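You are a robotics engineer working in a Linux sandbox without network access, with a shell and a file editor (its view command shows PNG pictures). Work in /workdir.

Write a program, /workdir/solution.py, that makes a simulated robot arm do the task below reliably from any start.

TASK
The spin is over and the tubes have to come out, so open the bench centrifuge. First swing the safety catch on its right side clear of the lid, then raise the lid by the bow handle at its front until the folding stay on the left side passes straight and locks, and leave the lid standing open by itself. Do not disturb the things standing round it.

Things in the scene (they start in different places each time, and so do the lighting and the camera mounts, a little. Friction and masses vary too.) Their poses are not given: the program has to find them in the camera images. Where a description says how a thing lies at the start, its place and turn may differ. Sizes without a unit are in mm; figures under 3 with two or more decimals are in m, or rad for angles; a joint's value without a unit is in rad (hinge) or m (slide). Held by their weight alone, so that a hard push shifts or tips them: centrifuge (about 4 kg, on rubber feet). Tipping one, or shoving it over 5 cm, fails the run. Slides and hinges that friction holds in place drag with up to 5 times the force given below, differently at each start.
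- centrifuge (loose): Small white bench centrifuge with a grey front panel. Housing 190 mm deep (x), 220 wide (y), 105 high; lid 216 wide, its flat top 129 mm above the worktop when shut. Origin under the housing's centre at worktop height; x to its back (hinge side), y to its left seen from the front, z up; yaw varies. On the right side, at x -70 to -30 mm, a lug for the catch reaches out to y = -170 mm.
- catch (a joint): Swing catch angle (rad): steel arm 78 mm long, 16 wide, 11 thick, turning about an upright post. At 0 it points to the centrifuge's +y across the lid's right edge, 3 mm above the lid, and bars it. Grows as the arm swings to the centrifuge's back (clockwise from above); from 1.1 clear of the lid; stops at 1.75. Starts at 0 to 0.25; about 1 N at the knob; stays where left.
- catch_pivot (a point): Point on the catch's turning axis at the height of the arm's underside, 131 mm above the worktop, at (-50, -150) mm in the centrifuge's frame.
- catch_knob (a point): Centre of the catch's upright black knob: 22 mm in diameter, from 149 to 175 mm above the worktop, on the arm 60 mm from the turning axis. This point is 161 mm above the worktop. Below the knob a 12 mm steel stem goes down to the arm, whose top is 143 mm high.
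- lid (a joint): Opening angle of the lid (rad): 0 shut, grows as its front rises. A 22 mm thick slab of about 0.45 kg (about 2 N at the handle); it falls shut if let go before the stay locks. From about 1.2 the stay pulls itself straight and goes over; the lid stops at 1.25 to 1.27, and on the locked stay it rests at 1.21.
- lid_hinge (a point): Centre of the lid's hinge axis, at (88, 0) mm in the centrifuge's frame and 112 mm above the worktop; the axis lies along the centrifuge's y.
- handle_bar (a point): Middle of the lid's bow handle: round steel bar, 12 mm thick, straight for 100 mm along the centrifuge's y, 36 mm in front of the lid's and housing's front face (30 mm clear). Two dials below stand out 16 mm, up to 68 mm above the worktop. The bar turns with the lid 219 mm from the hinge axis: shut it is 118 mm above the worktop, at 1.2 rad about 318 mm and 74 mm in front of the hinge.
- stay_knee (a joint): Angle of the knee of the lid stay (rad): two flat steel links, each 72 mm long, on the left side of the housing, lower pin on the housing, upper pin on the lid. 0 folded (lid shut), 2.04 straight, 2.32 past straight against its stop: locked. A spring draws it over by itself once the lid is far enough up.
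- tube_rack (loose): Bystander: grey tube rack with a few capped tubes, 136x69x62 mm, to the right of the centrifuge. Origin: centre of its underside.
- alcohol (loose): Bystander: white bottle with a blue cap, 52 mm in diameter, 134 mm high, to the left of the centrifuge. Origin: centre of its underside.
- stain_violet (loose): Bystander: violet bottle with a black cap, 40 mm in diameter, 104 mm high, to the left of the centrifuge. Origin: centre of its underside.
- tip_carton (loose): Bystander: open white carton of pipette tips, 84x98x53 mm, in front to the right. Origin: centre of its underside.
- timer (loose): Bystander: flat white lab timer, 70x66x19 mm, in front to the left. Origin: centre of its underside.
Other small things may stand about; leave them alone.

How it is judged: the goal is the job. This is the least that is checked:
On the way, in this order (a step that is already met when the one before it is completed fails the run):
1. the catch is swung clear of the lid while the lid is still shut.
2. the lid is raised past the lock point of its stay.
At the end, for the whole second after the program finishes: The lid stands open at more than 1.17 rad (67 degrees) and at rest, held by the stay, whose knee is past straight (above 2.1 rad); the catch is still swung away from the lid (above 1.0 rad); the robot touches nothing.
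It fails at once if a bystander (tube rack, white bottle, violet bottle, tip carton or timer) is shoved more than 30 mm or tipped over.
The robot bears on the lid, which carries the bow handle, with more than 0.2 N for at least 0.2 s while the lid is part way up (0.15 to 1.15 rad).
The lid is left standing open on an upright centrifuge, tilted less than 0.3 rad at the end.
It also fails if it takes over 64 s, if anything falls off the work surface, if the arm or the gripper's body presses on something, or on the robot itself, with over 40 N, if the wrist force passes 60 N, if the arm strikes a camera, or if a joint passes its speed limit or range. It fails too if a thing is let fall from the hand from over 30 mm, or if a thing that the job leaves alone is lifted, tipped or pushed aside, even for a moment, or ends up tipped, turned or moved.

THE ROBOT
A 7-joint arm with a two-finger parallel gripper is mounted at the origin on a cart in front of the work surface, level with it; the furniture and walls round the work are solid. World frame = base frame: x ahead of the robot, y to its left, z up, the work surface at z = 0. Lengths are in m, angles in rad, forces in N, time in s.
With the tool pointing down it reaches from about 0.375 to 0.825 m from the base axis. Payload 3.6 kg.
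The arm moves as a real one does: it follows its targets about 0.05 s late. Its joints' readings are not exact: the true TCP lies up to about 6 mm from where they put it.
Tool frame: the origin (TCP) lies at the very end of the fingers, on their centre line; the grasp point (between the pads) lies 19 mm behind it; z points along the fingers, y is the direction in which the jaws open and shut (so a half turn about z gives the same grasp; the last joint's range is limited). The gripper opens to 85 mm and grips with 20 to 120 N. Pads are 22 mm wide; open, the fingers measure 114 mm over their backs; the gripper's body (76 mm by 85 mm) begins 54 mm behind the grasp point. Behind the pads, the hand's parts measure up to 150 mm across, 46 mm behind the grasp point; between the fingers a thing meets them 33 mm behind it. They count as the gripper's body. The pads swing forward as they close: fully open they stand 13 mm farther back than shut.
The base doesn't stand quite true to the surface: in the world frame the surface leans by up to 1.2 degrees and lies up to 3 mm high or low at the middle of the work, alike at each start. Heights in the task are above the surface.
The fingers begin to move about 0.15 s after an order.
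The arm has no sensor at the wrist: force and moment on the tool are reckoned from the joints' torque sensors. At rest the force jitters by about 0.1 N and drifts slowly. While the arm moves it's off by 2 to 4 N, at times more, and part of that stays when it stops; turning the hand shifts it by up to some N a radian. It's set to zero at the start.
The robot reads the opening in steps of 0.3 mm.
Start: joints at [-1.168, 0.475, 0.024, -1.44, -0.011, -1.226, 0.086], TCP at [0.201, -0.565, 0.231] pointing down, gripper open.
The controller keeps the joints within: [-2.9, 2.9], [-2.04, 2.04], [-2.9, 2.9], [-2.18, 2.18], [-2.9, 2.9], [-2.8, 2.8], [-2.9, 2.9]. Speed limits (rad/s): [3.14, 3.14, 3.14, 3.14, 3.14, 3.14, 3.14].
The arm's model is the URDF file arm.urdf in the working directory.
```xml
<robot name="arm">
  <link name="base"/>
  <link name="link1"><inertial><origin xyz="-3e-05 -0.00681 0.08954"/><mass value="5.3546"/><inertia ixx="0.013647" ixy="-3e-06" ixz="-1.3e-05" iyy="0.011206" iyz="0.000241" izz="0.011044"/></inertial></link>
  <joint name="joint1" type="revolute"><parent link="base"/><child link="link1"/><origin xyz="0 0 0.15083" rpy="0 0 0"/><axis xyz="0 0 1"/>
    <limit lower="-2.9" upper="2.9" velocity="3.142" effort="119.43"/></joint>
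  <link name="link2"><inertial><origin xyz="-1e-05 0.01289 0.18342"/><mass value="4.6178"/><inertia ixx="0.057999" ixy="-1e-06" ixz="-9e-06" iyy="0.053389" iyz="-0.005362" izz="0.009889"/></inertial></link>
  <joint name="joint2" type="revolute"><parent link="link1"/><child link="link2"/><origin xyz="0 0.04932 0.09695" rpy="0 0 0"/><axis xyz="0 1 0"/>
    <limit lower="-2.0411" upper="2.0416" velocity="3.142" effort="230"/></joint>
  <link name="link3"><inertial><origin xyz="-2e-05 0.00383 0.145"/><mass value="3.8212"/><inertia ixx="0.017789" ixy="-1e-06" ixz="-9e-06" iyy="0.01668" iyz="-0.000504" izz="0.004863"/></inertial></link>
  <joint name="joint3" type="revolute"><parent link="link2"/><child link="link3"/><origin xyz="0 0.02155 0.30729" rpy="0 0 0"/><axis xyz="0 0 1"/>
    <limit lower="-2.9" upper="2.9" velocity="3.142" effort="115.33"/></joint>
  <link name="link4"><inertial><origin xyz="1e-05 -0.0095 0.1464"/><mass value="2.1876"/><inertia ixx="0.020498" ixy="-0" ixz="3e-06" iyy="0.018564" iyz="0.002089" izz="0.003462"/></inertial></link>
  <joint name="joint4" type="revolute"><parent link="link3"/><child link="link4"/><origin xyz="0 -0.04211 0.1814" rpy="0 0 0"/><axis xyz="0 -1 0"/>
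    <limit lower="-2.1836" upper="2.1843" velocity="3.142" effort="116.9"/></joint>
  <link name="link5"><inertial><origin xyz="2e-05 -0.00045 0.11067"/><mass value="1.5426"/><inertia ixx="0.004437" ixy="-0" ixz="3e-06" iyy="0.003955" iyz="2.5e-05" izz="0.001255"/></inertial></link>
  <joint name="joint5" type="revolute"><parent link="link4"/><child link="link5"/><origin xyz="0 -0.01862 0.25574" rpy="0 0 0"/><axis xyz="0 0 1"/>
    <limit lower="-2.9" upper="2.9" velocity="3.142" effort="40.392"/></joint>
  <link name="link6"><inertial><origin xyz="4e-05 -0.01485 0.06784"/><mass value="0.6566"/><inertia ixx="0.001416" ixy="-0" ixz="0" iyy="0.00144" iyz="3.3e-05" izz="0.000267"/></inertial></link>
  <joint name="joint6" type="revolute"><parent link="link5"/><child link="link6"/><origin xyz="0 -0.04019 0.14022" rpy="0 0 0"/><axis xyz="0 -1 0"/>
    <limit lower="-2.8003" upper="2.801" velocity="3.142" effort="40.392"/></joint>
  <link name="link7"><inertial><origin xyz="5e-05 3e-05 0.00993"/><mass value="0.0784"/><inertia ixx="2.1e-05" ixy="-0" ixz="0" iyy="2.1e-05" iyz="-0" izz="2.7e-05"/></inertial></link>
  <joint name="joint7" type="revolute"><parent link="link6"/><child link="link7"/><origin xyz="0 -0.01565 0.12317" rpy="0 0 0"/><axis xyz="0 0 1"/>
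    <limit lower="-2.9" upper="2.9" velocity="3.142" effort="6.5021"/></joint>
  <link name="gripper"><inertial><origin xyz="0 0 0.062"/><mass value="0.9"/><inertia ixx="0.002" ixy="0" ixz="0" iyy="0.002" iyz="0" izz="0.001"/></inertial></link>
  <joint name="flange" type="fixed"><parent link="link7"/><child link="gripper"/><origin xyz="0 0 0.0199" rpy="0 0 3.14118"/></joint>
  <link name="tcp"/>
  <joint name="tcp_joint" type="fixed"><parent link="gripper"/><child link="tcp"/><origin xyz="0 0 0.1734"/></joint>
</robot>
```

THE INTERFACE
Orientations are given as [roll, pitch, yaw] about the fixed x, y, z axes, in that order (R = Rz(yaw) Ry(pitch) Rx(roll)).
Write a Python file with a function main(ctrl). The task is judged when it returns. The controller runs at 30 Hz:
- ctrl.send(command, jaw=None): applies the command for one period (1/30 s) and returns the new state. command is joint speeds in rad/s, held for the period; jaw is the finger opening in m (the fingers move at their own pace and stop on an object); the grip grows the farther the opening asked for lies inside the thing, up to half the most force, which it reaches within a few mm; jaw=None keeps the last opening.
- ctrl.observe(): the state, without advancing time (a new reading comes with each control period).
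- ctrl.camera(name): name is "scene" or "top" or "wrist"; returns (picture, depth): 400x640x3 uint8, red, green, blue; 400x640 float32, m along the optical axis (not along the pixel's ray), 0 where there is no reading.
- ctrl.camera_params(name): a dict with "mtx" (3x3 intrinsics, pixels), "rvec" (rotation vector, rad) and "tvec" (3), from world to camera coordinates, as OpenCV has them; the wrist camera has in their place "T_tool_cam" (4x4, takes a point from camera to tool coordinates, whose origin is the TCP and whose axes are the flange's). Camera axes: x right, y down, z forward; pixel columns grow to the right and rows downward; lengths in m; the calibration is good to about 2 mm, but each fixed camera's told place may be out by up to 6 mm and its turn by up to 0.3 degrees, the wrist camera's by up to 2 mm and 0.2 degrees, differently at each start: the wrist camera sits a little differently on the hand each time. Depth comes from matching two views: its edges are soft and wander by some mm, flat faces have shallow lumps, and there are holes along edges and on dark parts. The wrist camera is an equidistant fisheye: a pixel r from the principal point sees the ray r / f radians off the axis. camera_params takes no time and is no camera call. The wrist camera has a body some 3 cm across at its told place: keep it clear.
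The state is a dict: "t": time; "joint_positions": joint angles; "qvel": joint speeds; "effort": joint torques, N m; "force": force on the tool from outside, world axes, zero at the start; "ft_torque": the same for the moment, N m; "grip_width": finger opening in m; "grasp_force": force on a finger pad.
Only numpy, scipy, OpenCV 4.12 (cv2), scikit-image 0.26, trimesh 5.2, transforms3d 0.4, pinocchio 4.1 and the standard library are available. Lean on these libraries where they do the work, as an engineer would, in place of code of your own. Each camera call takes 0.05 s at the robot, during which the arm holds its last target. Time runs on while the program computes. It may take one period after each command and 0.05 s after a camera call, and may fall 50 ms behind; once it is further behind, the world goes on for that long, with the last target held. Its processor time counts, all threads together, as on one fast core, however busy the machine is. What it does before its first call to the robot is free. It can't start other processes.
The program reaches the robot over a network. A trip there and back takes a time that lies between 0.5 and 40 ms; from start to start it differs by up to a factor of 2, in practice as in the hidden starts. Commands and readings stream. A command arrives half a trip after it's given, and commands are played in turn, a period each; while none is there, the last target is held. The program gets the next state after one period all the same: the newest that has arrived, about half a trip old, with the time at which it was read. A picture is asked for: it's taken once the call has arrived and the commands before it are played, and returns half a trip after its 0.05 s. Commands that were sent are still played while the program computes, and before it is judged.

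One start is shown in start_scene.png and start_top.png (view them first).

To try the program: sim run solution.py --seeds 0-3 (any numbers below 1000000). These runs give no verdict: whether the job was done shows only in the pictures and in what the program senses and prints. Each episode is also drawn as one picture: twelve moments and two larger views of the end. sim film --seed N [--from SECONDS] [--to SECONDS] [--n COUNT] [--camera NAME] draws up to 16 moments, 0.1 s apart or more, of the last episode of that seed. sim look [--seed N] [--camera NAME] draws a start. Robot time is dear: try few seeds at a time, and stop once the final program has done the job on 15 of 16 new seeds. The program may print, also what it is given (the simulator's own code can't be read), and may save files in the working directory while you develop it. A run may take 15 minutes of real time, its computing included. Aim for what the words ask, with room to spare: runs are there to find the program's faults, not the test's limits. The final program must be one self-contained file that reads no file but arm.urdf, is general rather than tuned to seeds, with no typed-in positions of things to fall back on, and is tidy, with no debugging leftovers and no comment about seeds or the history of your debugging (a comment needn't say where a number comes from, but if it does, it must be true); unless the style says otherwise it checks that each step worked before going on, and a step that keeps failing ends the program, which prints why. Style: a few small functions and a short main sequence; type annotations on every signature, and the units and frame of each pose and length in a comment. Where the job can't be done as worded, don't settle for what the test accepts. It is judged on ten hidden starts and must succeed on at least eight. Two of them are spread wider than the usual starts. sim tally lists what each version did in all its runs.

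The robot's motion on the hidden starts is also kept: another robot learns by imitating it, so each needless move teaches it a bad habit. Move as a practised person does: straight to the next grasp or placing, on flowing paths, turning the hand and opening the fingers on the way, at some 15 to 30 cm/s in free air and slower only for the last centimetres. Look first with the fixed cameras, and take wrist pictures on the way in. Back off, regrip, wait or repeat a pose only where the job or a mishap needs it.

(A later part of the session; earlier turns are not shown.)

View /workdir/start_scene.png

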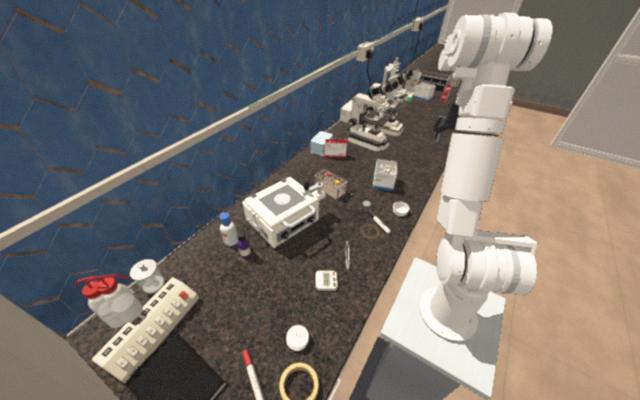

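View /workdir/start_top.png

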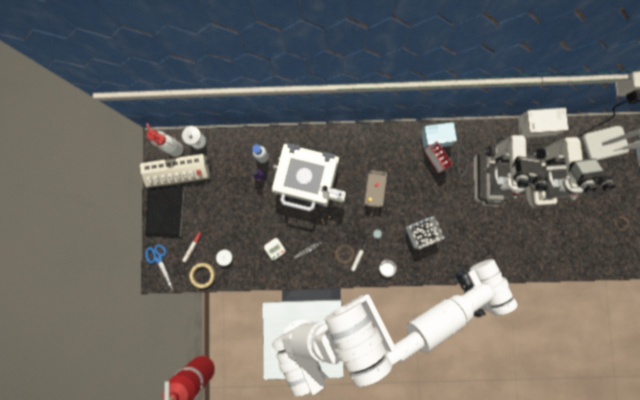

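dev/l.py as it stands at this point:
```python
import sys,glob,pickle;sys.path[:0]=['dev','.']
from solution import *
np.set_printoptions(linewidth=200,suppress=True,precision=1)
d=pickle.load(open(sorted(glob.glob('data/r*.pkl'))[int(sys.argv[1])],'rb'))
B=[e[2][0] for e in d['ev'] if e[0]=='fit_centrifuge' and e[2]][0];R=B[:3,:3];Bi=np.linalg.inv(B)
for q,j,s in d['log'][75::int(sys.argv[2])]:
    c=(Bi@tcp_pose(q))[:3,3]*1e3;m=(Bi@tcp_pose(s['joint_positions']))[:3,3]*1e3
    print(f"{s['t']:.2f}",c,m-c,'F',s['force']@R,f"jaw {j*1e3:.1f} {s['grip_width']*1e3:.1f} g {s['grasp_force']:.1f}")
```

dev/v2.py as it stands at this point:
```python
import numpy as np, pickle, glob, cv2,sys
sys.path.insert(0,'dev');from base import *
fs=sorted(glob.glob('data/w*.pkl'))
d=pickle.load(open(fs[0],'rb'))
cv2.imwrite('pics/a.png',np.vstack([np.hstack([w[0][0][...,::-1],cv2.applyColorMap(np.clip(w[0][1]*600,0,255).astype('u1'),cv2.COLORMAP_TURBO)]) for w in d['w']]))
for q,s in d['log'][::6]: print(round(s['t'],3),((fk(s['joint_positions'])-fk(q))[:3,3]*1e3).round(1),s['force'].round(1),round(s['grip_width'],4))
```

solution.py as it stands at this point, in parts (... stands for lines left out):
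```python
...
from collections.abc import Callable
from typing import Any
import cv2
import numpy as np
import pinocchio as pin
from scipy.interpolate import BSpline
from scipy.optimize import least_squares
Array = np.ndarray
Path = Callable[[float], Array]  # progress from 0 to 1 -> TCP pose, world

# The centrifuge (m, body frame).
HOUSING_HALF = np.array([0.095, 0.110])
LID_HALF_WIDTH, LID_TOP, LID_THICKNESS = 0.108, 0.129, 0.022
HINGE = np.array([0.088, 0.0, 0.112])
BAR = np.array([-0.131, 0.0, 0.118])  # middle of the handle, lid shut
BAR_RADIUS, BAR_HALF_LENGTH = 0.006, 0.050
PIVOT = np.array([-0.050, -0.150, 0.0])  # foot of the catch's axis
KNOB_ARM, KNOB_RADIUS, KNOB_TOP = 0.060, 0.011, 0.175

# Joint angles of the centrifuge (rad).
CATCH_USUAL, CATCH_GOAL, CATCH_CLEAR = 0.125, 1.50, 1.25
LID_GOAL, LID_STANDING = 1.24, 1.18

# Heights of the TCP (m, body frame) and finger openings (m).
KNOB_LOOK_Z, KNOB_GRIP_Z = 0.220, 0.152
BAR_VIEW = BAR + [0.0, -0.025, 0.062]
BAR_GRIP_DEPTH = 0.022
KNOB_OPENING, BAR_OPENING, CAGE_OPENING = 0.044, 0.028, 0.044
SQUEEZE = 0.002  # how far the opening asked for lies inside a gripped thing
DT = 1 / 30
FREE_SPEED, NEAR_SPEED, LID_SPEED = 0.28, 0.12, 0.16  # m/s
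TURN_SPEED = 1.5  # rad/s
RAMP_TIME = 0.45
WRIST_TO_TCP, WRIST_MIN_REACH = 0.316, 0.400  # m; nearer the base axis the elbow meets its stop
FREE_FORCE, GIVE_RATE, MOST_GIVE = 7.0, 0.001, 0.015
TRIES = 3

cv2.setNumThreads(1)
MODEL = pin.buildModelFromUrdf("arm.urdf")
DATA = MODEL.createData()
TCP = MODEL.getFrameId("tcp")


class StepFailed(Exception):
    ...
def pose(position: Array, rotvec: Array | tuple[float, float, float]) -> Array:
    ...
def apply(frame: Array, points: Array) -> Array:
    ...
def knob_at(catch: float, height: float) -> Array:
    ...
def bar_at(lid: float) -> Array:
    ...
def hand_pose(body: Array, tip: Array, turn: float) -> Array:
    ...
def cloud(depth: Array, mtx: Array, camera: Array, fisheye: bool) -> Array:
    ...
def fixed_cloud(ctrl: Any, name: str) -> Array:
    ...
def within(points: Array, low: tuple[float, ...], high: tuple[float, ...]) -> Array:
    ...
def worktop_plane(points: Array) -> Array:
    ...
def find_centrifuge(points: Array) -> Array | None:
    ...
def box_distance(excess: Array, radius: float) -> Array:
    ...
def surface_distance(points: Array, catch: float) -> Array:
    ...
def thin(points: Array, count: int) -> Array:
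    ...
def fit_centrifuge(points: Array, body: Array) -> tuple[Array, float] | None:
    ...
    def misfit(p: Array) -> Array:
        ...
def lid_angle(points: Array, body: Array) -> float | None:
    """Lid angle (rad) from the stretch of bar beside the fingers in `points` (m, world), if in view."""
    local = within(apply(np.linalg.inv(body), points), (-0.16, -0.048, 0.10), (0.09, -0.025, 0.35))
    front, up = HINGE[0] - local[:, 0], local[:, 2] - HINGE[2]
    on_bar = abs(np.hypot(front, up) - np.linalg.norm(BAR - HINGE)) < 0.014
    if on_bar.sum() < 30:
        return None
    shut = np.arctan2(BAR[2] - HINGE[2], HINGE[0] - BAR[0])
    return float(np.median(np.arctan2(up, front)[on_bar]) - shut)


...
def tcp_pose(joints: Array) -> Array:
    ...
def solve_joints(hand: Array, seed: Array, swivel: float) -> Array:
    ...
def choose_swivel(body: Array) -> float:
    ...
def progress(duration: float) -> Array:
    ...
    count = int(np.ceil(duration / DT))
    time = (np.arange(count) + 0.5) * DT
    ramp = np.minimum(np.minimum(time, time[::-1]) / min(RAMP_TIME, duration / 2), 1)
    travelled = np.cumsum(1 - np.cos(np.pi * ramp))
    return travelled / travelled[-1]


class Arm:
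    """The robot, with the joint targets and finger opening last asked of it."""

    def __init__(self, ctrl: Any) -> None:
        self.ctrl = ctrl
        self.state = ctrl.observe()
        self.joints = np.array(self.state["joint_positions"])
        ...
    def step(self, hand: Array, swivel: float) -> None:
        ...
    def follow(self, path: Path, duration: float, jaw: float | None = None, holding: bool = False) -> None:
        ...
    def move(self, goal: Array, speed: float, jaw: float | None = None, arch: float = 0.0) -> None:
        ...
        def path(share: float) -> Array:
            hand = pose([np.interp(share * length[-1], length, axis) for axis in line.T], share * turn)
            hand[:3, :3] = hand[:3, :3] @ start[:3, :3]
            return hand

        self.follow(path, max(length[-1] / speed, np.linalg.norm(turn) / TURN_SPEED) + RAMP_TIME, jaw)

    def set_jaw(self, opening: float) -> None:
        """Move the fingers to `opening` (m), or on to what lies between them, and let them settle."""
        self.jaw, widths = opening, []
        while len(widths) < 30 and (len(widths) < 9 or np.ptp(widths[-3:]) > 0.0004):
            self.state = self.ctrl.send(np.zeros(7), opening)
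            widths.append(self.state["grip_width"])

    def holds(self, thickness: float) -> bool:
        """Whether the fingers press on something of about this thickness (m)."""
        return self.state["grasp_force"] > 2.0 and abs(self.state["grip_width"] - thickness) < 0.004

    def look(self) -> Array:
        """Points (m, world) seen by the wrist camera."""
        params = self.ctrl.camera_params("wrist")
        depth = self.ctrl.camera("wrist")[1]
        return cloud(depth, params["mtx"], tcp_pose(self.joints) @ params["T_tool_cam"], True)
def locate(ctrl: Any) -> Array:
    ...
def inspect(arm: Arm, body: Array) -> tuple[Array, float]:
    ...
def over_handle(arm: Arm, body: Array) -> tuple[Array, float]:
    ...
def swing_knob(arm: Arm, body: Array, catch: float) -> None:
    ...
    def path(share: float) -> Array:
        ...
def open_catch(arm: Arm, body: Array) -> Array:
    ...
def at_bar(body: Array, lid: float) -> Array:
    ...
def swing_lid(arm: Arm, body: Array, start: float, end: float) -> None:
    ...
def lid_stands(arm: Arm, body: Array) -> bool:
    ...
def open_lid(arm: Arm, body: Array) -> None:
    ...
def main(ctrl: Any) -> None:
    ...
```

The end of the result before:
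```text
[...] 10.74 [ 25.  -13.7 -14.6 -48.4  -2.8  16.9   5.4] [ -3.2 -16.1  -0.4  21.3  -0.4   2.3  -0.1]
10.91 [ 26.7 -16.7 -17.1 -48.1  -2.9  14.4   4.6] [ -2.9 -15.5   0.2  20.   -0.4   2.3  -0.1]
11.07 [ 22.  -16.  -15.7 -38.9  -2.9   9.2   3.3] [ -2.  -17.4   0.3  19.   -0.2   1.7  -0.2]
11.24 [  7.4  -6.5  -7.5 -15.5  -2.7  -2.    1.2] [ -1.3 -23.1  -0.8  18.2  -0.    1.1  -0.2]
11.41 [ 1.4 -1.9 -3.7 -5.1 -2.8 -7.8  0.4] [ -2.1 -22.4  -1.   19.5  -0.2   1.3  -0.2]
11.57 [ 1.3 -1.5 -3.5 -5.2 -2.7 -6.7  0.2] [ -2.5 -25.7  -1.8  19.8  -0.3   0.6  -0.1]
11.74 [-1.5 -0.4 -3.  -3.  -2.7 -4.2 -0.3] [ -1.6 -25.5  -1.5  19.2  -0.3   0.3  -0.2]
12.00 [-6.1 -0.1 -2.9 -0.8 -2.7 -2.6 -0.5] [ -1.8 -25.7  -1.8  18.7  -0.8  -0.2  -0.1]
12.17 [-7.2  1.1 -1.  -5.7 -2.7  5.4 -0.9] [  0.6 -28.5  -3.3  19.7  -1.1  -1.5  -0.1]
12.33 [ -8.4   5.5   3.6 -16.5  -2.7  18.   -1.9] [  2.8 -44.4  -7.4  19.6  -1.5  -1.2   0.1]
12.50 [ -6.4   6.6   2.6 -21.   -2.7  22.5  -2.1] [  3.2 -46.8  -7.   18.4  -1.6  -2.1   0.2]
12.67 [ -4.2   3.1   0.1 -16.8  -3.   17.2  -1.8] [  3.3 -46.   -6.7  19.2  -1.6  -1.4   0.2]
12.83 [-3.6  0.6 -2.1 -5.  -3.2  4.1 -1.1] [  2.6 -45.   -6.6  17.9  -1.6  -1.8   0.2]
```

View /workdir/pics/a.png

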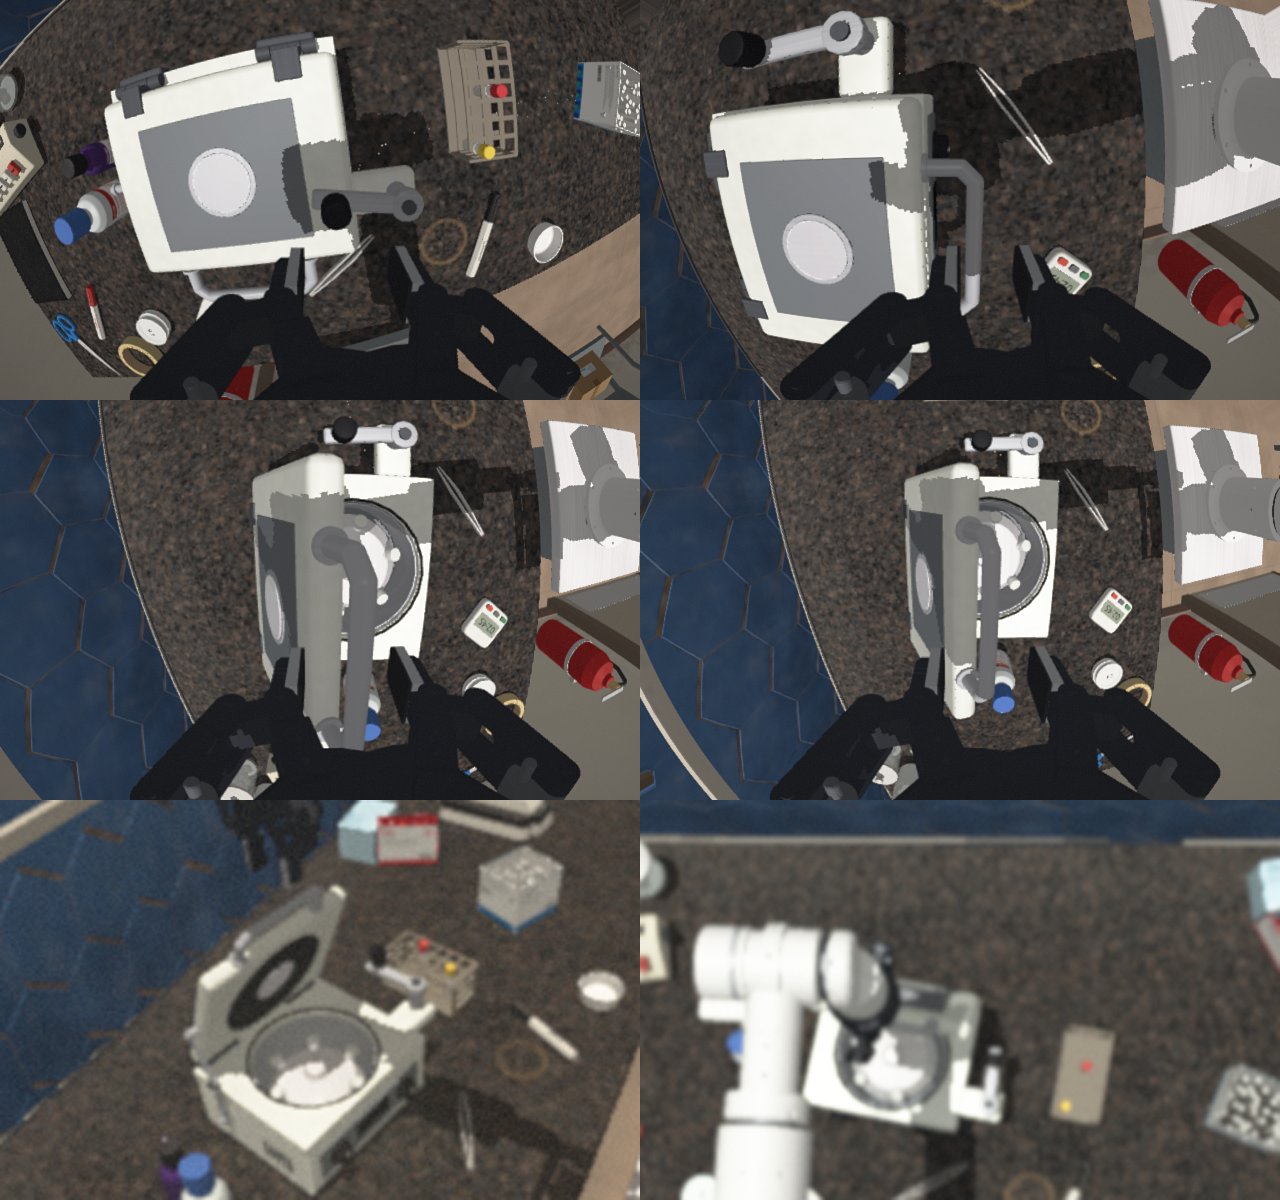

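```bash
cd /workdir; python - <<'E'
s=open('solution.py').read()
a=s.index("# Joint angles of the centrifuge");b=s.index("cv2.setNumThreads")
s=s[:a]+'''# Angles of the catch and the lid (rad).
CATCH_USUAL, CATCH_GOAL, CATCH_CLEAR = 0.125, 1.50, 1.25
LID_GOAL, LID_EXTRA, LID_STANDING = 1.255, 0.015, 1.185

# Places of the TCP (m, body frame) and finger openings (m).
KNOB_VIEW_HEIGHT, KNOB_GRIP_HEIGHT = 0.220, 0.152
BAR_VIEW = BAR + [0.0, -0.025, 0.062]  # both the bar and the swung catch show from here
BAR_GRIP_DEPTH = 0.022  # fingertips below the bar's axis
KNOB_OPENING = 0.044
BAR_OPENING = 0.028  # the rear finger fits midway between the bar and the lid
CAGE_OPENING = 0.048  # clear of the locked lid's bar, but the front finger catches an unlocked lid
SQUEEZE = 0.0015  # how far the opening asked for lies inside a gripped thing

# The robot.
START_JOINTS = np.array([-1.168, 0.475, 0.024, -1.44, -0.011, -1.226, 0.086])  # rad
DT, RAMP_TIME, JAW_LEAD = 1 / 30, 0.4, 0.12  # s
FREE_SPEED, NEAR_SPEED, LID_SPEED = 0.28, 0.13, 0.16  # m/s
TURN_SPEED = 1.5  # rad/s
WRIST_TO_TCP, WRIST_MIN_REACH = 0.316, 0.400  # m; nearer the base axis the elbow meets its stop
FORCE_NOISE, BLOCKED_FORCE = 3.0, 28.0  # N
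GIVE_RATE = 0.0015  # m/s per N
TRIES = 3

'''+s[b:]
s=s.replace("    front, up = HINGE[0] - local[:, 0], local[:, 2] - HINGE[2]\n","    front, up = HINGE[0] - local[:, 0], local[:, 2] - BAR_RADIUS - HINGE[2]  # the bar is seen from above\n")
s=s[:s.index("class Arm:")]+'''def route(start: Array, goal: Array, arch: float) -> tuple[Path, float]:
    """Path between two TCP poses (world), and its length (m).

    It is straight, or with `arch` (m) it leaves and arrives upright and passes that far over the higher end.
    """
    corners = np.linspace(start[:3, 3], goal[:3, 3], 4)
    if arch:
        corners[1:3] = corners[[0, 3]]
        corners[1:3, 2] = corners[:, 2].max() + arch
    line = BSpline([0, 0, 0, 0.5, 1, 1, 1], corners, 2)(np.linspace(0, 1, 400))
    length = np.r_[0, np.cumsum(np.linalg.norm(np.diff(line, axis=0), axis=1))]
    turn = pin.log3(start[:3, :3].T @ goal[:3, :3])

    def path(share: float) -> Array:
        hand = start @ pose(np.zeros(3), share * turn)
        hand[:3, 3] = [np.interp(share * length[-1], length, axis) for axis in line.T]
        return hand

    return path, float(length[-1])


def give_way(offset: Array, force: Array, heading: Array) -> Array:
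    """Next offset from a path (m, world): it yields to `force` (N, world), but only across `heading`."""
    across = np.eye(3) - np.outer(heading, heading) / (heading @ heading)
    force = across @ force
    excess = 1 - FORCE_NOISE / max(np.linalg.norm(force), FORCE_NOISE)
    return across @ offset + GIVE_RATE * DT * excess * force


class Arm:
    """The robot, with the joint targets (rad) and the finger opening (m) last asked of it."""

    def __init__(self, ctrl: Any, swivel: float) -> None:
        """`swivel` (rad) is the angle that joint 5 takes up during the first move."""
        self.ctrl, self.swivel = ctrl, swivel
        self.state = ctrl.observe()
        self.jaw = float(self.state["grip_width"])
        # The controller adds the speeds to its own targets, from which the first readings differ slightly.
        read = np.array(self.state["joint_positions"])
        self.joints = np.where(abs(read - START_JOINTS) < 0.01, START_JOINTS, read)

    def step(self, hand: Array, swivel: float) -> None:
        """Aim for a TCP pose (world) and an angle of joint 5 (rad) for one control period."""
        joints = solve_joints(hand, self.joints, swivel)
        speeds = (joints - self.joints) / DT
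        if np.any(abs(joints) > MODEL.upperPositionLimit - 0.005) or np.any(abs(speeds) > 0.9 * MODEL.velocityLimit):
            raise StepFailed("the centrifuge stands out of the arm's reach")
        self.joints = joints
        self.state = self.ctrl.send(speeds, self.jaw)

    def follow(self, path: Path, duration: float, jaw: float | None = None, then_jaw: float | None = None,
               yielding: bool = False) -> float:
        """Run along a path in `duration` (s); returns the progress made, below 1 if the hand was blocked.

        The fingers change to `jaw` (m) on the way, and set off for `then_jaw` (m) as the hand arrives.
        """
        first_jaw, first_swivel, first_force = self.jaw, self.joints[4], self.state["force"].copy()
        offset, shares = np.zeros(3), progress(duration)
        for index, share in enumerate(shares):
            force = self.state["force"] - first_force
            if np.linalg.norm(force) > BLOCKED_FORCE and share < 0.99:
                return float(share)
            if yielding:
                offset = give_way(offset, force, (path(share + 0.01) - path(share - 0.01))[:3, 3])
            if then_jaw is not None and (len(shares) - index) * DT <= JAW_LEAD:
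                self.jaw = then_jaw
            elif jaw is not None:
                self.jaw = first_jaw + share * (jaw - first_jaw)
            self.step(pose(offset, (0, 0, 0)) @ path(share), first_swivel + share * (self.swivel - first_swivel))
        return 1.0

    def move(self, goal: Array, speed: float, jaw: float | None = None, then_jaw: float | None = None,
             arch: float = 0.0) -> None:
        """Go through free air to a TCP pose (world) at `speed` (m/s); see `follow` and `route`."""
        start = tcp_pose(self.joints)
        path, length = route(start, goal, arch)
        turn = np.linalg.norm(pin.log3(start[:3, :3].T @ goal[:3, :3]))
        if self.follow(path, max(length / speed, turn / TURN_SPEED) + RAMP_TIME, jaw, then_jaw) < 1:
            raise StepFailed("the hand ran into something")

    def set_jaw(self, opening: float) -> None:
        """Wait for the fingers to reach `opening` (m), or to settle on what lies between them."""
        self.jaw = opening
        for _ in range(30):
            before = self.state
            self.state = self.ctrl.send(np.zeros(7), opening)
            width = self.state["grip_width"]
            pressing = min(before["grasp_force"], self.state["grasp_force"]) > 2.0
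            if abs(width - opening) < 0.001 and not self.state["grasp_force"] > 2.0 and width == before["grip_width"]:
                return
            if pressing and width > opening - 0.002 and abs(width - before["grip_width"]) < 0.0005:
                return

    def holds(self, thickness: float) -> bool:
        """Whether the fingers press on something of about this thickness (m)."""
        return self.state["grasp_force"] > 2.0 and abs(self.state["grip_width"] - thickness) < 0.004

    def look(self) -> Array:
        """Points (m, world) seen by the wrist camera."""
        params = self.ctrl.camera_params("wrist")
        before = self.ctrl.observe()["joint_positions"]
        depth = self.ctrl.camera("wrist")[1]
        self.state = self.ctrl.observe()
        hand = tcp_pose(0.3 * before + 0.7 * self.state["joint_positions"])
        return cloud(depth, params["mtx"], hand @ params["T_tool_cam"], True)


# ---------------------------------------------------------------- steps

def locate(ctrl: Any) -> Array:
    """Rough body pose (world) from the fixed cameras."""
    for name in ("top", "scene", "top"):
        body = find_centrifuge(fixed_cloud(ctrl, name))
        if body is not None:
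            return body
    raise StepFailed("the fixed cameras do not show the centrifuge")


def inspect(arm: Arm, body: Array) -> tuple[Array, float]:
    """Body pose (world) and catch angle (rad) from a wrist picture of the shut centrifuge."""
    for _ in range(TRIES):
        found = fit_centrifuge(arm.look(), body)
        if found is not None:
            return found
    raise StepFailed("the wrist camera does not show the shut centrifuge and its catch")


def view_handle(arm: Arm, body: Array) -> tuple[Array, float]:
    """Go to the viewpoint over the handle; returns the body pose (world) and catch angle (rad) seen."""
    arm.move(hand_pose(body, BAR_VIEW, np.pi / 2), FREE_SPEED, BAR_OPENING, arch=0.03)
    return inspect(arm, body)


def grip(arm: Arm, hand: Array, thickness: float) -> bool:
    """Go straight to a TCP pose (world) and close on a thing of `thickness` (m); whether it is held."""
    arm.move(hand, NEAR_SPEED, then_jaw=thickness - SQUEEZE)
    arm.set_jaw(thickness - SQUEEZE)
    return arm.holds(thickness)


def swing_knob(arm: Arm, body: Array, catch: float) -> None:
    """From above it, grip the knob at angle `catch` (rad), turn with it to CATCH_GOAL and let go."""
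    def path(share: float) -> Array:
        angle = catch + share * (CATCH_GOAL - catch)
        return hand_pose(body, knob_at(angle, KNOB_GRIP_HEIGHT), angle)

    if grip(arm, path(0), 2 * KNOB_RADIUS):
        arm.follow(path, abs(CATCH_GOAL - catch) / TURN_SPEED + RAMP_TIME, then_jaw=KNOB_OPENING)
    arm.set_jaw(KNOB_OPENING)


def open_catch(arm: Arm, body: Array) -> Array:
    """Swing the catch clear and end over the handle; returns the body pose (world) seen from there."""
    catch = CATCH_USUAL
    for _ in range(TRIES):
        arm.move(hand_pose(body, knob_at(catch, KNOB_VIEW_HEIGHT), catch), FREE_SPEED, KNOB_OPENING, arch=0.02)
        body, catch = inspect(arm, body)
        swing_knob(arm, body, catch)
        body, catch = view_handle(arm, body)
        if catch > CATCH_CLEAR:
            return body
    raise StepFailed(f"the catch will not swing clear: it stands at {catch:.2f} rad")


def at_bar(body: Array, lid: float) -> Array:
    """TCP pose (world) that holds the bar at a lid angle (rad)."""
    return hand_pose(body, bar_at(lid) - [0, 0, BAR_GRIP_DEPTH], np.pi / 2)


def swing_lid(arm: Arm, body: Array, start: float, end: float) -> float:
    """Carry the gripped bar between two lid angles (rad), letting it turn in the pads; the angle reached."""
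    offset = pose((tcp_pose(arm.joints) - at_bar(body, start))[:3, 3], (0, 0, 0))
    duration = abs(end - start) * np.linalg.norm(BAR - HINGE) / LID_SPEED + RAMP_TIME
    done = arm.follow(lambda share: offset @ at_bar(body, start + share * (end - start)), duration, yielding=True)
    return start + done * (end - start)


def raise_lid(arm: Arm, body: Array) -> Array:
    """From over the handle, grip it and raise the lid to its stop; returns the body pose (world) used."""
    for _ in range(TRIES):
        if grip(arm, at_bar(body, 0), 2 * BAR_RADIUS):
            reached = swing_lid(arm, body, 0, LID_GOAL)
            if arm.holds(2 * BAR_RADIUS):
                if reached > LID_STANDING:
                    return body
                swing_lid(arm, body, reached, 0)
        arm.set_jaw(BAR_OPENING)
        body, _ = view_handle(arm, body)
    raise StepFailed("the lid cannot be raised: the handle is missed, slips or is blocked")


def lid_stands(arm: Arm, body: Array) -> bool:
    """Whether the wrist camera sees the lid as high as the locked stay holds it."""
    for _ in range(TRIES):
        angle = lid_angle(arm.look(), body)
        if angle is not None:
            return angle > LID_STANDING
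    return False


def leave_lid(arm: Arm, body: Array) -> None:
    """Open the fingers round the raised bar, see that the stay holds the lid, and lift the hand clear."""
    for attempt in range(TRIES):
        if attempt:
            arm.set_jaw(2 * BAR_RADIUS - SQUEEZE)
            swing_lid(arm, body, LID_GOAL, LID_GOAL + LID_EXTRA)
        arm.set_jaw(CAGE_OPENING)
        if lid_stands(arm, body):
            arm.move(pose([0, 0, 0.06], (0, 0, 0)) @ tcp_pose(arm.joints), FREE_SPEED)
            if not lid_stands(arm, body):
                raise StepFailed("the lid did not stay up once the hand had left it")
            return
    raise StepFailed("the stay does not lock")


def main(ctrl: Any) -> None:
    try:
        body = locate(ctrl)
        arm = Arm(ctrl, choose_swivel(body))
        body = open_catch(arm, body)
        body = raise_lid(arm, body)
        leave_lid(arm, body)
        print("Done: the catch is clear and the lid stands open on its stay.")
    except StepFailed as failure:
        print(f"Stopped: {failure}.")
'''
a=s.index("    def set_jaw");b=s.index("    def holds")
s=s[:a]+'''    def set_jaw(self, opening: float) -> None:
        """Wait for the fingers to open to `opening` (m), or to close towards it until they grip."""
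        self.jaw, closing = opening, opening < self.state["grip_width"] - 0.003
        for _ in range(30):
            before = self.state["grasp_force"]
            self.state = self.ctrl.send(np.zeros(7), opening)
            gripping = min(before, self.state["grasp_force"]) > GRIP_FORCE
            if gripping if closing else self.state["grip_width"] > opening - 0.002:
                return

'''+s[b:]
s=s.replace('self.state["grasp_force"] > 2.0','self.state["grasp_force"] > GRIP_FORCE').replace("FORCE_NOISE, BLOCKED_FORCE = 3.0, 28.0","FORCE_NOISE, GRIP_FORCE, BLOCKED_FORCE = 3.0, 5.0, 28.0")
open('solution.py','w').write(s)
E
sed -i 's/def _init(s,c):_i(s,c)/def _init(s,*c):_i(s,*c)/' dev/wrap.txt
cat solution.py dev/wrap.txt > dev/t.py; sim run dev/t.py --seeds 7; python dev/l.py -1 3
```

```text
seed 7: ran (13.41 s, 0.12 s of it while the program computed)
  peaks (forces smoothed over 0.04 s; joint_speed as a share of its limit): {'wrist_N': 16.3, 'joint_speed': 0.42}
  printed:
    find_centrifuge 0.12 [592.5, 42.5, 1.0, 0.3, -1.1, -33.0]
    fit_centrifuge 2.97 ([-1.1, -4.9, -3.4, -0.6, 0.5, -1.3], 0.055)
    fit_centrifuge 7.18 ([2.0, 1.4, 0.9, 0.1, -0.4, -0.4], 1.537)
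    lid_angle 11.2 1.216
    lid_angle 11.93 1.212
    Done: the catch is clear and the lid stands open on its stay.
    log 1799214492617431038
seed 7 drawn, picture: /workdir/pics/film_17_7.png
1 run
2.66 [-41.  -91.1 227.6] [-0.7 -9.9  8.6] F [-1.6  1.3  0.8] jaw 44.4 46.6 g 0.0
2.76 [-41.2 -88.7 222.6] [-0.3 -0.5  5.3] F [-1.5  1.6 -0. ] jaw 44.0 45.1 g 0.0
3.00 [-41.2 -88.7 222.2] [1.  0.3 1.3] F [-0.6  1.1  1. ] jaw 44.0 44.1 g 0.0
3.10 [-41.4 -88.7 220.8] [ 1.3 -1.   2. ] F [-1.4  1.1  0.1] jaw 44.0 44.1 g 0.0
3.20 [-41.8 -88.8 215.4] [ 2.3 -2.3  5. ] F [-0.8  1.5  0.9] jaw 44.0 44.1 g 0.0
3.30 [-42.6 -89.  205.5] [ 2.4 -2.3  8.2] F [-0.8  1.7  2. ] jaw 44.0 44.1 g 0.0
3.40 [-43.5 -89.3 193.3] [ 1.8 -1.5  9.5] F [-0.9 -0.6  1. ] jaw 44.0 44.1 g 0.0
3.50 [-44.5 -89.5 180.9] [ 1.2 -1.1  9.3] F [-0.1 -0.7  1.2] jaw 44.0 44.1 g 0.0
3.60 [-45.4 -89.8 168.7] [ 0.9 -0.7  9. ] F [-3.2 -0.7  1.1] jaw 44.0 44.1 g 0.0
3.70 [-46.2 -90.  158.8] [ 0.6 -0.6  6.9] F [-1.4 -1.6 -1.3] jaw 44.0 44.1 g 0.0
3.80 [-46.6 -90.1 153.4] [ 0.2 -0.6  3.3] F [ 0.4 -1.2 -2.5] jaw 44.0 44.1 g 0.0
3.90 [-46.7 -90.1 152. ] [-0.  -0.6  0.3] F [-1.7  0.8 -0.6] jaw 20.5 44.1 g 0.0
4.00 [-46.7 -90.1 152. ] [ 0.1 -0.5 -0.4] F [-1.5  0.5  0.1] jaw 20.5 44.1 g 0.0
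4.10 [-46.7 -90.1 152. ] [ 0.1 -0.5 -0.4] F [-1.6  0.4 -0. ] jaw 20.5 33.2 g 0.0
4.20 [-46.7 -90.1 152. ] [ 0.3  0.3 -0.3] F [ 1.8 -0.3  3.3] jaw 20.5 21.0 g 22.5
4.30 [-46.6 -90.1 152. ] [ 0.1  0.3 -0.3] F [-1.7  0.5  3.5] jaw 20.5 21.0 g 24.9
4.40 [-44.8 -90.2 152. ] [-1.7  0.4 -0.3] F [-1.1  0.4  3.2] jaw 20.5 21.0 g 24.9
4.50 [-39.8 -90.9 152. ] [-5.2  1.  -0.4] F [1.7 0.9 4.8] jaw 20.5 21.0 g 24.9
4.60 [-32.  -92.8 152. ] [-7.8  2.1 -0.4] F [ 1.3 -0.5  4.6] jaw 20.5 21.0 g 24.9
4.70 [-23.7 -96.1 152. ] [-7.8  3.2 -0.4] F [0.8 0.2 6.4] jaw 20.5 21.0 g 25.0
4.80 [ -16.  -100.6  152. ] [-6.9  3.9 -0.4] F [1.3 0.6 8.5] jaw 20.5 21.0 g 25.1
4.90 [  -9.  -106.2  152. ] [-6.1  4.5 -0.5] F [1.  0.2 5.9] jaw 20.5 21.0 g 25.1
5.00 [  -2.9 -112.8  152. ] [-5.6  5.3 -0.5] F [1.7 0.8 7.8] jaw 20.5 21.0 g 25.1
5.10 [   2.1 -120.2  152. ] [-4.7  5.7 -0.5] F [0.5 1.8 6.5] jaw 20.5 21.0 g 25.1
5.20 [   5.9 -128.3  152. ] [-3.9  6.1 -0.5] F [ 0.5 -0.5  6.2] jaw 20.5 21.0 g 25.1
5.30 [   8.5 -136.5  152. ] [-2.9  6.1 -0.6] F [-0.4 -1.6  5.9] jaw 20.5 21.0 g 25.1
5.40 [   9.5 -142.5  152. ] [-1.8  4.  -0.9] F [-2.2 -0.3 11.3] jaw 20.5 21.0 g 25.6
5.50 [   9.8 -145.3  152. ] [-1.3  1.8 -1.1] F [-4.  -2.5 14.8] jaw 20.5 21.0 g 26.0
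5.60 [   9.8 -145.8  152. ] [-1.2 -0.1 -1.1] F [-3.6 -2.6 15.5] jaw 44.0 21.0 g 26.0
5.70 [   9.8 -145.8  152. ] [-1.3 -0.3 -1.3] F [-1.1 -2.2  3.6] jaw 44.0 22.5 g 0.5
5.80 [   9.8 -145.8  152. ] [-1.4 -0.6 -2.1] F [ 0.7 -1.2  0.2] jaw 44.0 36.9 g 0.0
5.90 [   9.8 -145.8  152. ] [-1.  -0.4 -2.2] F [ 0.9 -0.7 -0.1] jaw 44.0 44.1 g 0.0
6.00 [   9.8 -145.7  155.1] [-0.6 -0.6 -5. ] F [ 0.7 -0.7  0.1] jaw 43.8 44.1 g 0.0
6.10 [   8.6 -144.6  166.9] [  0.1  -3.5 -13.1] F [ 1.  -2.7 -0.4] jaw 42.9 44.1 g 0.0
6.20 [   0.8 -137.8  185.9] [  5.9  -9.  -17.8] F [-0.1 -1.8 -0.4] jaw 41.4 43.5 g 0.0
6.30 [ -16.1 -123.2  200.5] [ 14.4 -15.3 -12.9] F [ 1.2 -3.4  1.7] jaw 39.5 42.6 g 0.0
6.40 [ -36.2 -106.   207.3] [ 17.2 -15.7  -5.2] F [ 0.8 -1.8  2.2] jaw 37.6 41.0 g 0.0
6.50 [-56.9 -88.2 209.4] [ 18.9 -14.1  -0.8] F [ 1.  -0.9  1.9] jaw 35.7 39.1 g 0.0
6.60 [-77.6 -70.4 209.1] [ 18.  -14.1   0.9] F [ 2.  -2.1  2.5] jaw 33.8 37.2 g 0.0
6.70 [-98.3 -52.7 206.7] [ 17.5 -13.9   2.6] F [ 0.7 -1.  -0.3] jaw 31.8 35.4 g 0.0
6.80 [-117.5  -36.4  200.3] [ 16.  -12.4   5.9] F [ 1.9 -2.4  0.8] jaw 30.0 33.5 g 0.0
6.90 [-128.9  -26.8  189.4] [ 7.2 -4.6 10.4] F [-1.8  2.3  0.4] jaw 28.7 31.3 g 0.0
7.00 [-131.   -25.   181.3] [-0.5  0.7  8.7] F [ 0.  -1.2  0.3] jaw 28.1 29.7 g 0.0
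7.10 [-131.  -25.  180.] [-1.8  1.3  2.7] F [ 1.7 -2.1  0.3] jaw 28.0 28.5 g 0.0
7.28 [-131.   -24.8  179.4] [ 1.4 -1.6  1.4] F [ 1.1 -1.4  0.8] jaw 28.0 27.9 g 0.0
7.38 [-130.9  -23.6  175.7] [ 2.3 -3.3  3.8] F [ 0.1 -1.   2.4] jaw 28.0 27.9 g 0.0
7.48 [-130.8  -20.9  167.4] [ 1.6 -3.8  7. ] F [ 0.4 -1.4  1.4] jaw 28.0 27.9 g 0.0
7.58 [-130.6  -17.2  156. ] [ 1.  -4.1  9.1] F [ 1.1 -2.1  1.6] jaw 28.0 27.9 g 0.0
7.68 [-130.4  -13.3  144. ] [ 0.4 -3.9  9.1] F [ 0.8 -1.7  1.6] jaw 28.0 27.9 g 0.0
7.78 [-130.3   -9.4  132. ] [ 0.2 -3.7  8.9] F [ 1.8 -0.7  0.5] jaw 28.0 27.9 g 0.0
7.88 [-130.1   -5.6  120. ] [ 0.1 -3.6  8.9] F [ 0.9 -2.2  1.1] jaw 28.0 27.9 g 0.0
7.98 [-129.9   -1.9  108.6] [ 0.  -3.4  8.3] F [ 2.2 -1.3  0.7] jaw 28.0 27.9 g 0.0
8.08 [-129.8    0.8  100.4] [ 0.  -2.5  5.6] F [ 1.3 -1.1 -0.8] jaw 28.0 27.9 g 0.0
8.18 [-129.7    2.    96.6] [ 0.  -1.5  2. ] F [ 1.1 -3.  -1.3] jaw 28.0 27.9 g 0.0
8.28 [-129.7    2.2   96. ] [ 0.1 -0.7 -0.2] F [ 2.  -3.4 -1.4] jaw 10.5 27.9 g 0.0
8.38 [-129.7    2.2   96. ] [ 0.3 -0.5 -0.4] F [ 2.6 -3.3 -0.4] jaw 10.5 26.6 g 0.0
8.48 [-129.7    2.2   96. ] [ 0.2 -0.5 -0.4] F [ 2.9 -3.4 -0.6] jaw 10.5 12.2 g 1.0
8.58 [-129.7    2.2   96.1] [ 0.  -0.5 -0.4] F [ 0.1 -4.   2.6] jaw 10.5 11.0 g 25.2
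8.68 [-129.6    2.2   97.8] [-0.  -0.5 -2.2] F [ 0.8 -4.7  1.9] jaw 10.5 11.0 g 25.2
8.78 [-129.3    2.2  104.8] [-0.4 -0.7 -8.8] F [ 3.8 -0.2 -3.9] jaw 10.5 11.0 g 24.9
8.88 [-127.9    2.7  117.3] [ -1.5  -1.2 -13.7] F [ 4.2  1.8 -4.5] jaw 10.5 11.0 g 24.9
8.98 [-125.3    3.2  132.7] [ -2.9  -1.6 -15.2] F [ 1.6  1.3 -3.7] jaw 10.5 11.0 g 24.7
9.08 [-121.6    3.5  148.1] [ -4.2  -1.8 -15.2] F [ 0.3 -0.1 -4.2] jaw 10.5 11.0 g 24.6
9.18 [-117.     3.5  163.2] [ -5.4  -1.9 -14.9] F [ 0.9 -0.7 -3.5] jaw 10.5 11.0 g 24.5
9.28 [-111.2    3.6  177.9] [ -6.7  -2.  -14.6] F [ 0.9 -2.6 -3.6] jaw 10.5 11.0 g 24.5
9.38 [-104.3    3.5  192.2] [ -8.1  -2.  -14.4] F [ 0.6 -2.2 -4.3] jaw 10.5 11.0 g 24.3
9.48 [-96.5   3.5 205.9] [ -9.6  -1.9 -14.1] F [-1.2 -2.3 -1.3] jaw 10.5 11.0 g 24.2
9.58 [-87.7   3.4 219. ] [-11.2  -1.8 -13.8] F [-2.7 -2.3 -1.9] jaw 10.5 11.0 g 24.2
9.68 [-78.1   3.3 231.5] [-12.6  -1.6 -13.2] F [-2.4 -6.8 -0.2] jaw 10.5 11.0 g 24.1
9.78 [-67.5   3.2 243.3] [-13.1  -1.5 -11.2] F [-2.7 -5.1 -3.4] jaw 10.5 11.0 g 23.9
9.88 [-56.1   3.1 254.2] [-13.4  -1.5  -9.2] F [-3.  -4.5  0.5] jaw 10.5 11.0 g 23.9
9.98 [-44.    3.  264.3] [-14.3  -1.4  -8. ] F [-4.9 -5.4  1.2] jaw 10.5 11.0 g 23.8
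10.08 [-31.1   2.8 273.5] [-15.3  -1.3  -7. ] F [-6.3 -6.6  4.4] jaw 10.5 11.0 g 24.1
10.18 [-17.9   2.5 282.1] [-16.  -1.  -6.] F [-7.3 -9.4  4.9] jaw 10.5 11.0 g 24.0
10.28 [ -4.    2.1 289.9] [-16.3  -0.7  -4.9] F [-6.  -6.4  7.3] jaw 10.5 11.0 g 23.8
10.38 [  9.6   1.8 296.4] [-15.7  -0.5  -3.6] F [-6.6 -7.5  9.2] jaw 10.5 11.0 g 23.8
10.48 [ 19.7   1.6 300.7] [-11.3  -0.6  -1.8] F [-2.7 -0.1  4. ] jaw 10.5 11.0 g 23.6
10.58 [ 24.4   1.9 302.4] [-5.8 -1.1  0.1] F [-0.5 -0.   3.2] jaw 10.5 11.0 g 23.7
10.68 [ 25.1   2.1 302.8] [-2.2 -1.4  1. ] F [-0.4 -0.3  6.2] jaw 10.5 11.0 g 23.9
10.78 [ 25.1   2.1 302.8] [-1.4 -1.3  1.3] F [ 0.6 -2.8  6.5] jaw 48.0 11.0 g 23.9
10.88 [ 25.1   2.1 302.8] [-2.3 -0.9  0.9] F [ 0.6 -2.8  0.8] jaw 48.0 12.5 g 0.3
10.98 [ 25.1   2.1 302.8] [-1.8 -0.4 -0.1] F [ 1.3 -0.5  0.7] jaw 48.0 26.9 g 0.0
11.08 [ 25.1   2.1 302.8] [-0.8 -0.7 -0.3] F [ 1.2 -0.4  0.1] jaw 48.0 41.6 g 0.0
11.27 [ 25.1   2.1 303.2] [ 1.1 -2.4 -0.8] F [ 1.7 -1.3  0.1] jaw 48.0 47.9 g 0.0
11.37 [ 25.2   2.1 309.2] [ 1.5 -1.7 -5.9] F [ 3.  -1.4 -0.8] jaw 48.0 47.9 g 0.0
11.47 [ 25.3   2.2 323.7] [  0.6  -0.6 -14.2] F [ 3.4 -1.3 -1.1] jaw 48.0 47.9 g 0.0
11.57 [ 25.4   2.2 341.9] [  0.7   0.1 -18.4] F [ 3.  -3.3 -1.7] jaw 48.0 47.9 g 0.0
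11.67 [ 25.5   2.2 356.4] [  0.9   0.8 -14.9] F [ 1.8 -1.9 -0.2] jaw 48.0 47.9 g 0.0
11.77 [ 25.6   2.2 362.3] [ 1.2  1.  -7.5] F [ 1.6 -1.2  1.4] jaw 48.0 47.9 g 0.0
```

```bash
cd /workdir; python - <<'E'
s=open('solution.py').read()
a=s.index("def give_way");b=s.index("class Arm")
s=s[:a]+s[b:]
s=s.replace("""               yielding: bool = False) -> float:""","""               give: Callable[[float], Array] | None = None) -> float:""")
s=s.replace("""as the hand arrives.
""","""as the hand arrives.
        `give` maps progress to a unit vector (world) along which the hand yields to force.
""")
s=s.replace("offset, shares = np.zeros(3), progress(duration)","yielded, shares = 0.0, progress(duration)")
s=s.replace("""            if yielding:
                offset = give_way(offset, force, (path(share + 0.01) - path(share - 0.01))[:3, 3])
""","""            hand = path(share)
            if give is not None:
                push = force @ give(share)
                yielded += GIVE_RATE * DT * (push - np.clip(push, -FORCE_NOISE, FORCE_NOISE))
                hand[:3, 3] += yielded * give(share)
""")
s=s.replace("self.step(pose(offset, (0, 0, 0)) @ path(share), first","self.step(hand, first")
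s=s.replace("""        arm.follow(path, abs(CATCH_GOAL - catch) / TURN_SPEED + RAMP_TIME, then_jaw=KNOB_OPENING)
""","""        duration = abs(CATCH_GOAL - catch) / TURN_SPEED + RAMP_TIME
        arm.follow(path, duration, then_jaw=KNOB_OPENING, give=lambda _: body[:3, 2])
""")
a=s.index("    offset = pose((tcp_pose");b=s.index("def raise_lid")
s=s[:a]+'''    def angle(share: float) -> float:
        return start + share * (end - start)

    def outward(share: float) -> Array:
        return body[:3, :3] @ (bar_at(angle(share)) - HINGE) / BAR_ARM

    offset = pose((tcp_pose(arm.joints) - at_bar(body, start))[:3, 3], (0, 0, 0))
    duration = abs(end - start) * BAR_ARM / LID_SPEED + RAMP_TIME
    return angle(arm.follow(lambda share: offset @ at_bar(body, angle(share)), duration, give=outward))


'''+s[b:]
s=s.replace("np.linalg.norm(BAR - HINGE)","BAR_ARM").replace("BAR_RADIUS, BAR_HALF_LENGTH = 0.006, 0.050","BAR_ARM, BAR_RADIUS, BAR_HALF_LENGTH = 0.219, 0.006, 0.050")
open('solution.py','w').write(s)
E
cat >> dev/wrap.txt <<'E'
    if STAY:
        arm=_A[0];B=[e[2][0] for e in _p.ev if e[0]=='fit_centrifuge'][-1]
        arm.move(hand_pose(B,np.array([0.0,0.2,0.36]),0),.25,arch=.02)
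        G=hand_pose(B,np.array([-0.03,0.2,0.26]),0);G[:3,:3]=pin.exp3(B[:3,0]*-0.6)@G[:3,:3]
        arm.move(G,.2);arm.set_jaw(.085)
        cv2.imwrite(f'/workdir/pics/stay{k}.png',ctrl.camera('wrist')[0][...,::-1])
E
(cat solution.py dev/wrap.txt; echo STAY=1) > dev/t.py; sim run dev/t.py --seeds 2,10; python -c "
import cv2,glob,numpy as np
cv2.imwrite('pics/a.png',np.vstack([cv2.resize(cv2.imread(f),None,fx=2,fy=2,interpolation=cv2.INTER_CUBIC) for f in sorted(glob.glob('pics/stay*'))]))"
```

View /workdir/pics/a.png

```text
seed 2: ran (16.29 s, 0.12 s of it while the program computed)
  peaks (forces smoothed over 0.04 s; joint_speed as a share of its limit): {'wrist_N': 14.13, 'joint_speed': 0.43}
  printed:
    find_centrifuge 0.13 [592.5, -17.5, 9.0, 0.2, -0.9, -9.0]
    fit_centrifuge 2.73 ([-4.4, -6.0, -11.6, -0.4, 0.3, -0.2], 0.127)
    fit_centrifuge 7.05 ([0.5, 3.0, 0.5, 0.1, -0.1, -0.3], 1.537)
    lid_angle 11.11 1.217
    lid_angle 11.83 1.216
    Done: the catch is clear and the lid stands open on its stay.
    log 1799214537250688953
seed 10: ran (15.82 s, 0.13 s of it while the program computed)
  peaks (forces smoothed over 0.04 s; joint_speed as a share of its limit): {'wrist_N': 14.67, 'joint_speed': 0.43}
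  printed:
    find_centrifuge 0.13 [592.5, -132.5, 4.3, 0.4, -0.7, -33.0]
    fit_centrifuge 2.48 ([-0.8, 0.5, -7.7, -0.4, 0.1, 0.8], 0.114)
    fit_centrifuge 6.7 ([3.8, 0.5, 1.0, -0.1, -0.4, -0.4], 1.535)
    lid_angle 10.68 1.217
    lid_angle 11.39 1.215
    Done: the catch is clear and the lid stands open on its stay.
    log 1799214534756842639
seed 2 drawn, picture: /workdir/pics/film_19_2.png
seed 10 drawn, picture: /workdir/pics/film_19_10.png
2 run
```

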